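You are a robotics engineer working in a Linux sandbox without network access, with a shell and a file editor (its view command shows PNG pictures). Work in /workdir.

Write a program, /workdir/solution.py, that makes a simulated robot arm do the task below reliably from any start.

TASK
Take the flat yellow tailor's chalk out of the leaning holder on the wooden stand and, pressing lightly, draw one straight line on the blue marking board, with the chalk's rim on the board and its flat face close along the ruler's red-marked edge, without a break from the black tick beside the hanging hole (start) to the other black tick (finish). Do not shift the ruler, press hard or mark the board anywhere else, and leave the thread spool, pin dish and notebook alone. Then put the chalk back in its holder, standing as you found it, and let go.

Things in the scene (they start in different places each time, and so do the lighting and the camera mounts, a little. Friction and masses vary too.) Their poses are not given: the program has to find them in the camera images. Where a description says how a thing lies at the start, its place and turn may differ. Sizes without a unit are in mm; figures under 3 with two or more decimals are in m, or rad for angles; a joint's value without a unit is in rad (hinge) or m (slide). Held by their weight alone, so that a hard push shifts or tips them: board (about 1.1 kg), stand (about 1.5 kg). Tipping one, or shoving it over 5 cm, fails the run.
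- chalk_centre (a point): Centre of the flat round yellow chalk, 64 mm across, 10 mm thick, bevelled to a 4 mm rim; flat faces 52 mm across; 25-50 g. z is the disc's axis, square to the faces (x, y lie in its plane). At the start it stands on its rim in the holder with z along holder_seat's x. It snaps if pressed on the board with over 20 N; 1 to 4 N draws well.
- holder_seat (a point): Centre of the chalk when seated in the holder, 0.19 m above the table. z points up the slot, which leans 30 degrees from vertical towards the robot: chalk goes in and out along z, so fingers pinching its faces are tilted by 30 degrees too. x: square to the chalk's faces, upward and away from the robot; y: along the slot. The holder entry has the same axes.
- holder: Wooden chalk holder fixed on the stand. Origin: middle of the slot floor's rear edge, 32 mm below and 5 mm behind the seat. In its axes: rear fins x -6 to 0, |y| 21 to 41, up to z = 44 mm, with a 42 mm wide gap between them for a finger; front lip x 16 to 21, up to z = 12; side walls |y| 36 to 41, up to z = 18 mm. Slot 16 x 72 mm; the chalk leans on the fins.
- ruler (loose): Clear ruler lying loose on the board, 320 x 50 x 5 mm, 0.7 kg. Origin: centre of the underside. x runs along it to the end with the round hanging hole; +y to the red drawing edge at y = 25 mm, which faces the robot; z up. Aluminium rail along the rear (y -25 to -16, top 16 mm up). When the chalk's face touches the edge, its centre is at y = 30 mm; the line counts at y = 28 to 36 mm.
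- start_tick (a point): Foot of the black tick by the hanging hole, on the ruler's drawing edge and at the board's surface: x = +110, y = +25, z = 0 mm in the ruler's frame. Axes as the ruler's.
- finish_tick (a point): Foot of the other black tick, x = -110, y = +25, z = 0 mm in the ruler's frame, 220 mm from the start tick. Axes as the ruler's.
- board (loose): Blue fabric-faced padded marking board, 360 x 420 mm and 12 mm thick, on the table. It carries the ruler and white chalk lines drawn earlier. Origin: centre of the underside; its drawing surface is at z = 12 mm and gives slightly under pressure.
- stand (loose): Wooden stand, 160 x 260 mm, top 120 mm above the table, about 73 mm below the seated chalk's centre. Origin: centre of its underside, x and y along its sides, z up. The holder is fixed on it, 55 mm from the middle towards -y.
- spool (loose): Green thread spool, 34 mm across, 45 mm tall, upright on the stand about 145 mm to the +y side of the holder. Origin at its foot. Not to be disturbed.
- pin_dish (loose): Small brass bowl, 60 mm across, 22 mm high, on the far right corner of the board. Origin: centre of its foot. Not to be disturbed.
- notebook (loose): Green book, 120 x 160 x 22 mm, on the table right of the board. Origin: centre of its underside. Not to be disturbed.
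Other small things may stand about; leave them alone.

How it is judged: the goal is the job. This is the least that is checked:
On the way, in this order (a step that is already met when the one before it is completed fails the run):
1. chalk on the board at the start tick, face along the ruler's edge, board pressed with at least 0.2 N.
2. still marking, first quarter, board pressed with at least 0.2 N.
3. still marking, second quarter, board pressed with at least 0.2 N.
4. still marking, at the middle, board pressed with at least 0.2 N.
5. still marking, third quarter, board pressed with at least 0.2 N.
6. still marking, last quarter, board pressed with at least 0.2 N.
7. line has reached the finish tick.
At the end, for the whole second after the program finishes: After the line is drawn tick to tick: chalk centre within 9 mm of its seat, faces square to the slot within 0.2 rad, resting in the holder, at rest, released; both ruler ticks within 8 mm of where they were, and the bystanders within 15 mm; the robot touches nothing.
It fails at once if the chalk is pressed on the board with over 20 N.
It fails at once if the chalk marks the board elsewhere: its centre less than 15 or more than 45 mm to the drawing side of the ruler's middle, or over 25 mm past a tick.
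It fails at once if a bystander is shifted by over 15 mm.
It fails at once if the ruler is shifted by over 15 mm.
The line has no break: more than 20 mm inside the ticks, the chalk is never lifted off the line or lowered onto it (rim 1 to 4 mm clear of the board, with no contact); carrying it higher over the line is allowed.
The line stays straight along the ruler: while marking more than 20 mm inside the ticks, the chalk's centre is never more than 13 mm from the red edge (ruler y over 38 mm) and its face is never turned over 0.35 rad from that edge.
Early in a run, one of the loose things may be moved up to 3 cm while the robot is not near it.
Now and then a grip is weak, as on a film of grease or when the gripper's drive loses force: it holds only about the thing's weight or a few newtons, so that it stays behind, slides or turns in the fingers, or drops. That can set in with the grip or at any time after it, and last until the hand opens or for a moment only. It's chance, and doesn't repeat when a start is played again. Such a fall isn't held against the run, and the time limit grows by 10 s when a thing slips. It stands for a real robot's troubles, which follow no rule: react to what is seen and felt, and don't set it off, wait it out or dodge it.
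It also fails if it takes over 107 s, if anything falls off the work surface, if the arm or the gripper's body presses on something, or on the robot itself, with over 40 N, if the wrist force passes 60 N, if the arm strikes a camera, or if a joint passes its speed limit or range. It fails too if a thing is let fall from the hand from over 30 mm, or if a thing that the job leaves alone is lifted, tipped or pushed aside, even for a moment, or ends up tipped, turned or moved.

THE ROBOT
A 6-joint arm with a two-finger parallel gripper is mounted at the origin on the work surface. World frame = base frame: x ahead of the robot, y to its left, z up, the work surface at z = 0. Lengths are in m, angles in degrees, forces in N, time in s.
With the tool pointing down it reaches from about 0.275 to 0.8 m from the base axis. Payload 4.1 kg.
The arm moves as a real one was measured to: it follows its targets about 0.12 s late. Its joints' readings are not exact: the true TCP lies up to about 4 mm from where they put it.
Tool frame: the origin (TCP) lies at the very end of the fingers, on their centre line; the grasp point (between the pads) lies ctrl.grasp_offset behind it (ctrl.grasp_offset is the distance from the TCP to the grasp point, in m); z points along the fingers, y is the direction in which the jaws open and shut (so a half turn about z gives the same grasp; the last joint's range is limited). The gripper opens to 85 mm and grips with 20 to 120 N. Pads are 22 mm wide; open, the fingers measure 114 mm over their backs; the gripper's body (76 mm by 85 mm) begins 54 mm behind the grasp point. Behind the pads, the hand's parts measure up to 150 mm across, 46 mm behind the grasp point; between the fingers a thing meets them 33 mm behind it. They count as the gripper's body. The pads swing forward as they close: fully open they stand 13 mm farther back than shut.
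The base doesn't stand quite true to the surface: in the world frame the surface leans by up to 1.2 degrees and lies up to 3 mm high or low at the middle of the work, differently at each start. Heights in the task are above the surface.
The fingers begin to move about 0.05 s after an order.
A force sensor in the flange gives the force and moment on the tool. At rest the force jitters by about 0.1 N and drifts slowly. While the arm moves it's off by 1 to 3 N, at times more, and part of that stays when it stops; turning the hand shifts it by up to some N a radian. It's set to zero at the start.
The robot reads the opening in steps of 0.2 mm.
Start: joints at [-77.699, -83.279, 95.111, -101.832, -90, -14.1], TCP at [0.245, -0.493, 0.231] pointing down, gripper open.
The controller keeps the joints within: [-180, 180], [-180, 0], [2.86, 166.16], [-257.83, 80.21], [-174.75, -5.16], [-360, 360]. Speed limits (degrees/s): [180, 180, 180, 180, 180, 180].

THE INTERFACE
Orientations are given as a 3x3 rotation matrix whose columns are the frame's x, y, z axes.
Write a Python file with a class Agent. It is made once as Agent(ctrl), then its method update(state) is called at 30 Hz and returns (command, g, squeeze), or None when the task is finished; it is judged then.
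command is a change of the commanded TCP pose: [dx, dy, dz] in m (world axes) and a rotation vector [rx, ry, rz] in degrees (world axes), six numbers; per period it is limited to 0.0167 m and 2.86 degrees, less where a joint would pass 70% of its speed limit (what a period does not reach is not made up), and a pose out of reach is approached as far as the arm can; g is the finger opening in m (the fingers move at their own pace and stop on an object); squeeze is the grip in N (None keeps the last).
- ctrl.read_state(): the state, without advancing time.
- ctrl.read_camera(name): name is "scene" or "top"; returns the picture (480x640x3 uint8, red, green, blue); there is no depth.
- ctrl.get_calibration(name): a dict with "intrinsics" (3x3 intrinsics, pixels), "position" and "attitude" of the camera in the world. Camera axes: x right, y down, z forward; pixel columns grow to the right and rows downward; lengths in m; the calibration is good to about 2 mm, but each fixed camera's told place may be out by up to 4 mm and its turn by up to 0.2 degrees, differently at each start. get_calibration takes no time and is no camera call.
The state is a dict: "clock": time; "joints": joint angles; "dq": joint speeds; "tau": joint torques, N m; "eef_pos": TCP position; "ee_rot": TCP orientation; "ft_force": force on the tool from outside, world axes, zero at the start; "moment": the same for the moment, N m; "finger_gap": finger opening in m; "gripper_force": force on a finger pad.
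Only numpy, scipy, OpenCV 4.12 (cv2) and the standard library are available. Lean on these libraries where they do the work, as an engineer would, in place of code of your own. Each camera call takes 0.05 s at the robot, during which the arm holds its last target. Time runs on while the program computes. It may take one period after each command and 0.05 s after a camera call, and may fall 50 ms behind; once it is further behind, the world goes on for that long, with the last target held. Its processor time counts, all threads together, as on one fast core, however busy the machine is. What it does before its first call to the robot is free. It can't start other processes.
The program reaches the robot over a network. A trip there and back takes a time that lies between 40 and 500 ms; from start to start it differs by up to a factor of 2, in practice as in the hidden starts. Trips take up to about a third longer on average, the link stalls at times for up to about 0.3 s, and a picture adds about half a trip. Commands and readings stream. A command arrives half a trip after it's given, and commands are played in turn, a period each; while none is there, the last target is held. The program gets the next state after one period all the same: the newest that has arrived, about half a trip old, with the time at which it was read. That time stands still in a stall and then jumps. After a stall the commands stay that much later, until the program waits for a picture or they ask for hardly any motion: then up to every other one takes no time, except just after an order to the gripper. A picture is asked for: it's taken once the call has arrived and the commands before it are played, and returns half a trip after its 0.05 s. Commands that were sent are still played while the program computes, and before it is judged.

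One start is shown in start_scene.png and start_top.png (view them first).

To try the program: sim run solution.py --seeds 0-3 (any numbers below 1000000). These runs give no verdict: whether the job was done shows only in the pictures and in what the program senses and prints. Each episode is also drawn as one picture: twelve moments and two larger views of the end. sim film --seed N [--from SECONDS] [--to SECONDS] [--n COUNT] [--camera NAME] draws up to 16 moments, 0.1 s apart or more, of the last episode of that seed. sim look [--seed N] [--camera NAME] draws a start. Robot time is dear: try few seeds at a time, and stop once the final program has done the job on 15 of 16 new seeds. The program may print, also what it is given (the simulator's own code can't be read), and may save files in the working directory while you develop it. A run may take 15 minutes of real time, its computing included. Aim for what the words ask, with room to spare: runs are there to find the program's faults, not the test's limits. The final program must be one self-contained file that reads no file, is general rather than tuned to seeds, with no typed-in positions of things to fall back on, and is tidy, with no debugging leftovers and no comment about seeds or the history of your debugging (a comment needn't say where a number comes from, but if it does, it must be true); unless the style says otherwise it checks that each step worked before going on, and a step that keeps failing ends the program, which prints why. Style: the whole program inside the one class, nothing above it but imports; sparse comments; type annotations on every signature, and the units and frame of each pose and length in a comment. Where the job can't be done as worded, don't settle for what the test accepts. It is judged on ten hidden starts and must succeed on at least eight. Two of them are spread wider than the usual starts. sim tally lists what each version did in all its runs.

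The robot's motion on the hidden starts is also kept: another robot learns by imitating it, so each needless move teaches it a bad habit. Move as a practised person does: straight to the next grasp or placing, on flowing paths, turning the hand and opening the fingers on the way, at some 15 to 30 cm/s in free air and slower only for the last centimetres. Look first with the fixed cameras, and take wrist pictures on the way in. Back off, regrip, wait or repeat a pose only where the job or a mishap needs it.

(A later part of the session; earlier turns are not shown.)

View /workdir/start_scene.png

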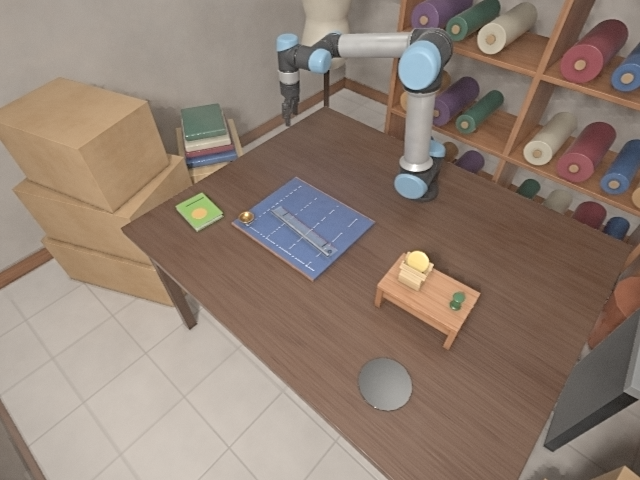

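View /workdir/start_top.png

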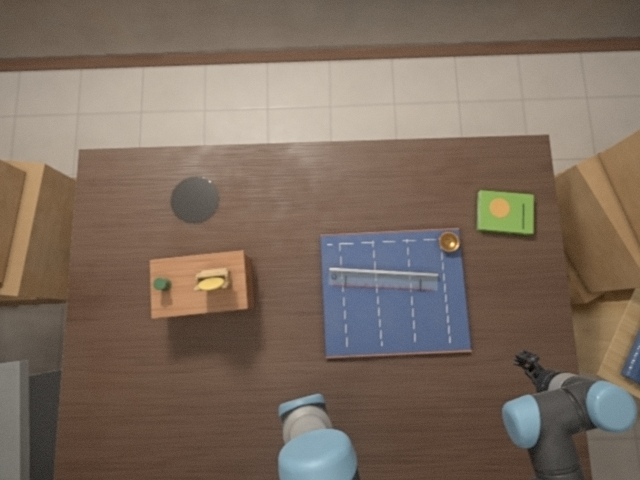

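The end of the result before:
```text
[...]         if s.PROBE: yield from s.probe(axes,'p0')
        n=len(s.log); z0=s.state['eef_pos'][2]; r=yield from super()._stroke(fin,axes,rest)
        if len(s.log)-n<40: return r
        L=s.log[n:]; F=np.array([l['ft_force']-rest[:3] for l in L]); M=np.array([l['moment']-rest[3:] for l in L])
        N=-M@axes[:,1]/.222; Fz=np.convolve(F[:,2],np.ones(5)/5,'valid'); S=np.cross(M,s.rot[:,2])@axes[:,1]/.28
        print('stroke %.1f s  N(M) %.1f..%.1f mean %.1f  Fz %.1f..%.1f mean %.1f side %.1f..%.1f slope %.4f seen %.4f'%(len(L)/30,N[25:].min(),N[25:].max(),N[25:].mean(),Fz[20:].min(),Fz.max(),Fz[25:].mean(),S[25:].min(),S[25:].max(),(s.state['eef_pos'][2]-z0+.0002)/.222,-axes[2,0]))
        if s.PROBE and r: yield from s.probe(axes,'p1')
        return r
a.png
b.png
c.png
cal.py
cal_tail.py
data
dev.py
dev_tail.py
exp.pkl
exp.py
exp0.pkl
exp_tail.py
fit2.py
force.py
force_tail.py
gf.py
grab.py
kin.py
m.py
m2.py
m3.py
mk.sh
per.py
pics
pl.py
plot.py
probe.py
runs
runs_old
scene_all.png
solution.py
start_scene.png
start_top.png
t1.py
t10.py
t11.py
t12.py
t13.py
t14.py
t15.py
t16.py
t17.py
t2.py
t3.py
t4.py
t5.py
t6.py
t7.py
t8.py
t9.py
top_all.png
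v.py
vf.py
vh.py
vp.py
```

```bash
cd /workdir && sed -n 641,700p solution.py; sed -n 898,930p solution.py; OMP_NUM_THREADS=1 python3 t17.py
```

```text
    def _follow_ruler(self) -> None:
        """Follows the ruler if what the hand leaves in view of it has moved since the bare pictures, and moves those."""
        xs, ys = np.arange(-0.166, 0.167, 0.002), np.arange(-0.028, 0.029, 0.002)  # m, ruler frame
        grid = np.stack(np.meshgrid(xs, ys, [self.RULER_Z]), -1).reshape(-1, 3)
        views = []
        for name in self.CAMERAS:
            greys = (np.log(images[name][..., 1] + 20) for images in (self.bare_board, self.images))
            before, now = (cv2.GaussianBlur(g, (0, 0), 1.0) - cv2.GaussianBlur(g, (0, 0), 2.5) for g in greys)
            marks = self._sample(before, self._project(self.cams[name], self._place(self.ruler[None], grid)))[0]
            # The ends tell most about the pose and are hidden least, so they get most of the points.
            strongest = np.argsort(-np.abs(marks))
            at_end = np.abs(grid[strongest, 0]) > 0.1
            kept = np.r_[strongest[at_end][:600:4], strongest[~at_end][:600:12]]
            views.append((self.cams[name], now, grid[kept], marks[kept]))

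        def score(poses: np.ndarray) -> np.ndarray:
            ratios = np.hstack([self._sample(now, self._project(cam, self._place(poses, points))) / marks
                                for cam, now, points, marks in views])
            return np.exp(-((ratios - 1) / 0.5) ** 2).mean(1)

        pose, match = self._search(score, self.ruler, (0.004, 0.004, 0.03), (9, 9, 6), 7)
        self.dbg = pose, match, score(self.ruler[None])[0]
        if match < max(0.3, 1.15 * score(self.ruler[None])[0]):
            return
        outline = np.array([(x, y, self.RULER_Z) for x in (-0.16, 0.16) for y in (-0.05, 0.05)])  # m, ruler frame
        moved = {}
        for name, image in self.bare_board.items():
            old, new = (np.float32(self._project(self.cams[name], self._place(p, outline))) for p in (self.ruler, pose))
            moved[name] = cv2.warpPerspective(image, cv2.getPerspectiveTransform(old, new), image.shape[1::-1])
        self.ruler, self.bare_board = pose, moved

    def _is_seated(self) -> bool:
        seat, axes = self._seat()
        face = np.array([[0.005, y, z] for y in (-0.012, 0, 0.012) for z in (-0.01, 0.002, 0.014)])  # m, seat frame
        if np.median(self._yellowness(self._colours("scene", seat + face[None] @ axes.T))) < 0.035:
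            return False
        centre = self._unproject(self.cams["scene"], self._yellow_centre("scene", seat), seat, axes[:, 0])
        return bool(np.linalg.norm(centre - seat) < 0.009)

    def _colours(self, name: str, points: np.ndarray) -> np.ndarray:
        """What a camera shows at a 2D array of points (m, world)."""
        return self._sample(self.images[name], self._project(self.cams[name], points))

    def _rough_chalk(self) -> np.ndarray:
        """The spot (m, world) at seat height that both cameras see as yellow."""
        xs, ys = np.arange(0.15, 0.9, 0.004), np.arange(-0.3, 0.7, 0.004)  # m, world
        grid = np.stack(np.meshgrid(xs, ys, self.SEAT[2:]), -1)[:, :, 0]
        views = [self._yellowness(self._colours(name, grid)) for name in self.CAMERAS]
        _, peak, _, (col, row) = cv2.minMaxLoc(cv2.blur(np.minimum(*views), (5, 9)))
        if peak < 0.02:
            raise self.Failure("no chalk is seen in the holder")
        return grid[row, col]

    def _yellow_centre(self, name: str, guess: np.ndarray) -> np.ndarray:
        """Middle pixel of the yellow patch near guess (m, world)."""
        grid = self._project(self.cams[name], guess) + np.stack(np.meshgrid(*[np.arange(-20, 21)] * 2), -1)
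        yellow = self._yellowness(self._sample(self.images[name], grid))
        return grid[yellow >= 0.5 * np.percentile(yellow, 97)].mean(0)

    def _find_fallen(self) -> np.ndarray | None:
        return cv2.remap(image, pixels.astype(np.float32), None, cv2.INTER_LINEAR, borderMode=cv2.BORDER_REPLICATE)

    @staticmethod
    def _project(cam: Camera, points: np.ndarray) -> np.ndarray:
        """Pixels of points (m, world)."""
        k, pos, rot = cam
        scaled = (points - pos) @ (rot @ k.T)
        return scaled[..., :2] / scaled[..., 2:]

    @staticmethod
    def _unproject(cam: Camera, pixels: np.ndarray, point: np.ndarray, normal: np.ndarray) -> np.ndarray:
        """Where the pixels' rays meet the plane through point (m, world) with this normal."""
        k, pos, rot = cam
        rays = np.insert(pixels, 2, 1.0, axis=-1) @ np.linalg.inv(k).T @ rot.T
        return pos + rays * ((point - pos) @ normal / (rays @ normal))[..., None]
072061 77 (True, 0.82, 0.81) (True, 0.58, 0.57) 0.22 1.3/0.1(0.59) 0.9/0.5(0.58) 2.1/0.2(0.58) 2.3/0.7(0.57)
112276 75 (True, 0.99, 0.99) (True, 0.68, 0.68) 0.22 0.3/0.4(0.68) 0.5/0.3(0.70) 0.2/0.3(0.66) 0.4/0.1(0.69)
121497 68 (True, 0.97, 0.97) (True, 0.64, 0.64) 0.26 0.6/0.2(0.61) 0.3/0.1(0.63) 0.7/0.2(0.63) 0.6/0.3(0.61)
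173786 114 (True, 0.99, 0.99) (True, 0.59, 0.59) 0.2 0.1/0.8(0.57) 0.1/0.4(0.59) 0.2/1.6(0.59) 0.2/0.6(0.59)
200490 82 (True, 0.99, 0.99) (True, 0.67, 0.66) 0.23 1.3/0.3(0.69) 1.2/0.7(0.67) 1.5/0.3(0.66) 1.8/0.1(0.69)
255004 81 (True, 0.99, 0.99) (True, 0.69, 0.69) 0.23 0.2/0.1(0.69) 0.1/0.2(0.68) 0.1/0.1(0.71) 0.0/0.3(0.69)
258406 65 (True, 0.66, 0.64) (True, 0.52, 0.52) 0.23 0.7/0.5(0.49) 1.0/2.0(0.50) 0.3/0.2(0.49) 0.3/2.3(0.49)
409093 45 (True, 0.94, 0.94) (True, 0.47, 0.47) 0.34 0.8/0.6(0.50) 0.7/0.5(0.51) 12.6/0.4(0.47) 15.7/0.0(0.44)
419521 85 (True, 0.99, 0.99) (True, 0.71, 0.71) 0.28 0.5/0.0(0.70) 0.1/0.3(0.71) 0.3/0.1(0.68) 0.4/0.0(0.69)
490251 73 (True, 0.99, 0.99) (True, 0.65, 0.65) 0.23 0.1/0.1(0.63) 0.6/0.1(0.62) 0.1/0.1(0.63) 0.1/0.2(0.60)
565671 102 (True, 0.99, 0.99) (True, 0.76, 0.76) 0.24 0.1/0.1(0.74) 0.1/0.0(0.73) 0.1/0.2(0.74) 0.0/0.0(0.75)
570062 68 (True, 0.99, 0.99) (True, 0.7, 0.7) 0.25 0.1/0.2(0.70) 0.2/1.1(0.69) 0.1/4.6(0.63) 0.2/0.4(0.70)
599741 112 (True, 0.99, 0.98) (True, 0.73, 0.73) 0.24 0.5/0.2(0.69) 0.2/0.1(0.72) 0.3/2.1(0.70) 0.2/1.4(0.71)
618683 70 (True, 0.96, 0.96) (True, 0.64, 0.64) 0.23 0.5/0.3(0.65) 0.4/0.1(0.66) 0.5/0.1(0.63) 0.4/0.0(0.63)
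627790 89 (True, 0.82, 0.81) (True, 0.61, 0.61) 0.21 0.1/0.2(0.62) 0.0/0.0(0.61) 0.4/0.3(0.58) 0.1/0.3(0.59)
661412 99 (True, 0.87, 0.87) (True, 0.67, 0.67) 0.29 0.3/0.5(0.68) 0.3/0.6(0.66) 0.3/0.0(0.68) 0.4/0.3(0.66)
720415 75 (True, 0.78, 0.77) (True, 0.53, 0.52) 0.23 0.2/3.2(0.53) 0.5/0.1(0.54) 0.6/0.2(0.51) 0.3/1.3(0.52)
765817 95 (True, 0.99, 0.99) (True, 0.68, 0.68) 0.32 0.2/0.2(0.69) 0.2/0.2(0.68) 0.3/0.2(0.66) 0.2/0.0(0.70)
779297 77 (True, 0.69, 0.69) (True, 0.58, 0.56) 0.33 0.8/0.1(0.58) 0.7/0.0(0.59) 0.7/0.5(0.58) 0.6/9.4(0.51)
800831 78 (True, 0.99, 0.99) (True, 0.7, 0.7) 0.23 0.1/0.2(0.69) 0.1/0.0(0.69) 0.1/0.4(0.69) 0.1/0.0(0.66)
824464 74 (True, 0.98, 0.98) (True, 0.68, 0.68) 0.35 0.7/0.2(0.71) 0.2/0.1(0.68) 0.2/0.1(0.70) 0.2/0.0(0.68)
914507 78 (True, 0.91, 0.9) (True, 0.61, 0.6) 0.33 0.1/0.2(0.59) 0.2/0.4(0.61) 0.3/0.9(0.59) 0.4/1.1(0.62)
937894 55 (True, 0.9, 0.9) (True, 0.63, 0.62) 0.31 0.1/0.1(0.62) 0.1/0.1(0.58) 0.1/0.2(0.63) 0.2/0.2(0.61)
941474 98 (True, 0.99, 0.99) (True, 0.75, 0.75) 0.24 0.0/0.0(0.74) 0.1/0.0(0.72) 0.2/0.1(0.73) 0.1/0.0(0.74)
983923 57 (True, 0.98, 0.98) (True, 0.6, 0.6) 0.21 0.6/0.1(0.62) 0.3/0.3(0.61) 0.3/0.3(0.63) 0.7/0.0(0.63)
```

```bash
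cd /workdir && cp solution.py sol_before_topk.bak && python3 - <<'E'
s=open('solution.py').read()
old="""        pose, match = self._search(score, self.ruler, (0.004, 0.004, 0.03), (9, 9, 6), 7)
        self.dbg = pose, match, score(self.ruler[None])[0]
        if match < max(0.3, 1.15 * score(self.ruler[None])[0]):
            return
"""
new="""        unmoved, steps = score(self.ruler[None])[0], np.array([0.004, 0.004, 0.03])
        self.dbg = self.ruler, unmoved, unmoved
        if 1.15 * unmoved > 1:
            return
        trials = self.ruler + steps * np.array(list(itertools.product(range(-9, 10), range(-9, 10), range(-6, 7))))
        fits = [self._search(score, guess, steps / 2, (1, 1, 1), 6) for guess in trials[np.argsort(score(trials))[-10:]]]
        pose, match = fits[np.argmax([match for _, match in fits])]
        self.dbg = pose, match, unmoved
        if match < max(0.3, 1.15 * unmoved):
            return
"""
assert old in s
open('solution.py','w').write(s.replace(old,new))
E
OMP_NUM_THREADS=1 python3 t17.py
```

```text
072061 77 (True, 0.82, 0.81) (True, 0.58, 0.57) 0.25 1.6/0.4(0.59) 0.9/0.5(0.58) 1.8/0.1(0.58) 2.3/0.7(0.57)
112276 75 (True, np.float32(0.99), 0.99) (True, 0.68, 0.68) 0.34 0.3/0.4(0.68) 0.5/0.3(0.70) 0.2/0.3(0.66) 0.4/0.1(0.69)
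121497 68 (True, np.float32(0.97), 0.97) (True, 0.64, 0.64) 0.23 0.6/0.3(0.61) 0.3/0.1(0.63) 0.7/0.2(0.63) 0.6/0.3(0.61)
173786 114 (True, np.float32(0.99), 0.99) (True, 0.59, 0.59) 0.26 0.1/0.8(0.57) 0.1/0.4(0.59) 0.2/1.6(0.59) 0.2/0.6(0.59)
200490 82 (True, np.float32(0.99), 0.99) (True, 0.67, 0.66) 0.28 1.3/0.3(0.69) 1.2/0.7(0.67) 1.5/0.3(0.66) 1.8/0.1(0.69)
255004 81 (True, np.float32(0.99), 0.99) (True, 0.69, 0.69) 0.27 0.2/0.1(0.69) 0.1/0.2(0.68) 0.1/0.1(0.71) 0.0/0.3(0.69)
258406 65 (True, 0.66, 0.64) (True, 0.52, 0.52) 0.3 0.7/0.5(0.49) 1.0/2.0(0.50) 0.3/0.2(0.49) 0.4/2.7(0.49)
409093 45 (True, np.float32(0.94), 0.94) (True, 0.47, 0.47) 0.26 0.8/0.6(0.50) 0.7/0.5(0.51) 1.2/0.8(0.49) 0.4/1.2(0.45)
419521 85 (True, np.float32(0.99), 0.99) (True, 0.71, 0.71) 0.29 0.5/0.0(0.70) 0.1/0.3(0.71) 0.3/0.1(0.68) 0.4/0.0(0.69)
490251 73 (True, np.float32(0.99), 0.99) (True, 0.65, 0.65) 0.3 0.2/0.2(0.63) 0.6/0.1(0.62) 0.1/0.1(0.63) 0.1/0.2(0.60)
565671 102 (True, np.float32(0.99), 0.99) (True, 0.76, 0.76) 0.27 0.1/0.1(0.74) 0.1/0.0(0.73) 0.1/0.2(0.74) 0.0/0.0(0.75)
570062 68 (True, np.float32(0.99), 0.99) (True, 0.7, 0.7) 0.3 0.1/0.7(0.70) 0.2/1.1(0.69) 0.1/0.4(0.68) 0.2/0.4(0.70)
599741 112 (True, np.float32(0.98), 0.98) (True, 0.73, 0.73) 0.43 0.5/0.2(0.69) 0.2/0.1(0.72) 0.3/0.0(0.71) 0.2/1.4(0.71)
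618683 70 (True, np.float32(0.96), 0.96) (True, 0.64, 0.64) 0.53 0.5/0.3(0.65) 0.4/0.1(0.66) 0.5/0.1(0.63) 0.4/0.0(0.63)
627790 89 (True, 0.82, 0.81) (True, 0.61, 0.61) 0.44 0.1/0.2(0.62) 0.0/0.0(0.61) 0.4/0.3(0.58) 0.1/0.3(0.59)
661412 99 (True, 0.87, 0.87) (True, 0.67, 0.67) 0.29 0.3/0.5(0.68) 0.3/0.6(0.66) 0.3/0.0(0.68) 0.4/0.3(0.66)
720415 75 (True, 0.78, 0.77) (True, 0.53, 0.52) 0.41 0.3/4.8(0.53) 0.5/0.1(0.54) 0.6/0.2(0.51) 0.3/1.3(0.52)
765817 95 (True, np.float32(0.99), 0.99) (True, 0.68, 0.68) 0.24 0.2/0.2(0.69) 0.2/0.2(0.68) 0.3/0.2(0.66) 0.2/0.0(0.70)
779297 77 (True, 0.69, 0.69) (True, 0.59, 0.56) 0.27 0.8/0.1(0.58) 0.7/0.0(0.59) 0.7/0.5(0.58) 0.6/0.3(0.58)
800831 78 (True, np.float32(0.99), 0.99) (True, 0.7, 0.7) 0.27 0.1/0.2(0.69) 0.1/0.0(0.69) 0.1/0.4(0.69) 0.1/0.0(0.66)
824464 74 (True, np.float32(0.98), 0.98) (True, 0.68, 0.68) 0.28 0.7/0.2(0.71) 0.2/0.1(0.68) 0.2/0.1(0.70) 0.2/0.0(0.68)
914507 78 (True, np.float32(0.9), 0.9) (True, 0.61, 0.6) 0.28 0.1/0.2(0.59) 0.2/0.7(0.61) 0.3/0.9(0.59) 0.4/0.6(0.62)
937894 55 (True, np.float32(0.9), 0.9) (True, 0.63, 0.62) 0.28 0.1/0.1(0.62) 0.1/0.1(0.58) 0.1/0.2(0.63) 0.2/0.2(0.61)
941474 98 (True, np.float32(0.99), 0.99) (True, 0.75, 0.75) 0.31 0.0/0.0(0.74) 0.1/0.0(0.72) 0.2/0.1(0.73) 0.1/0.0(0.74)
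983923 57 (True, np.float32(0.98), 0.98) (True, 0.6, 0.6) 0.33 0.6/0.1(0.62) 0.3/0.3(0.61) 0.3/0.3(0.63) 0.7/0.0(0.63)
```

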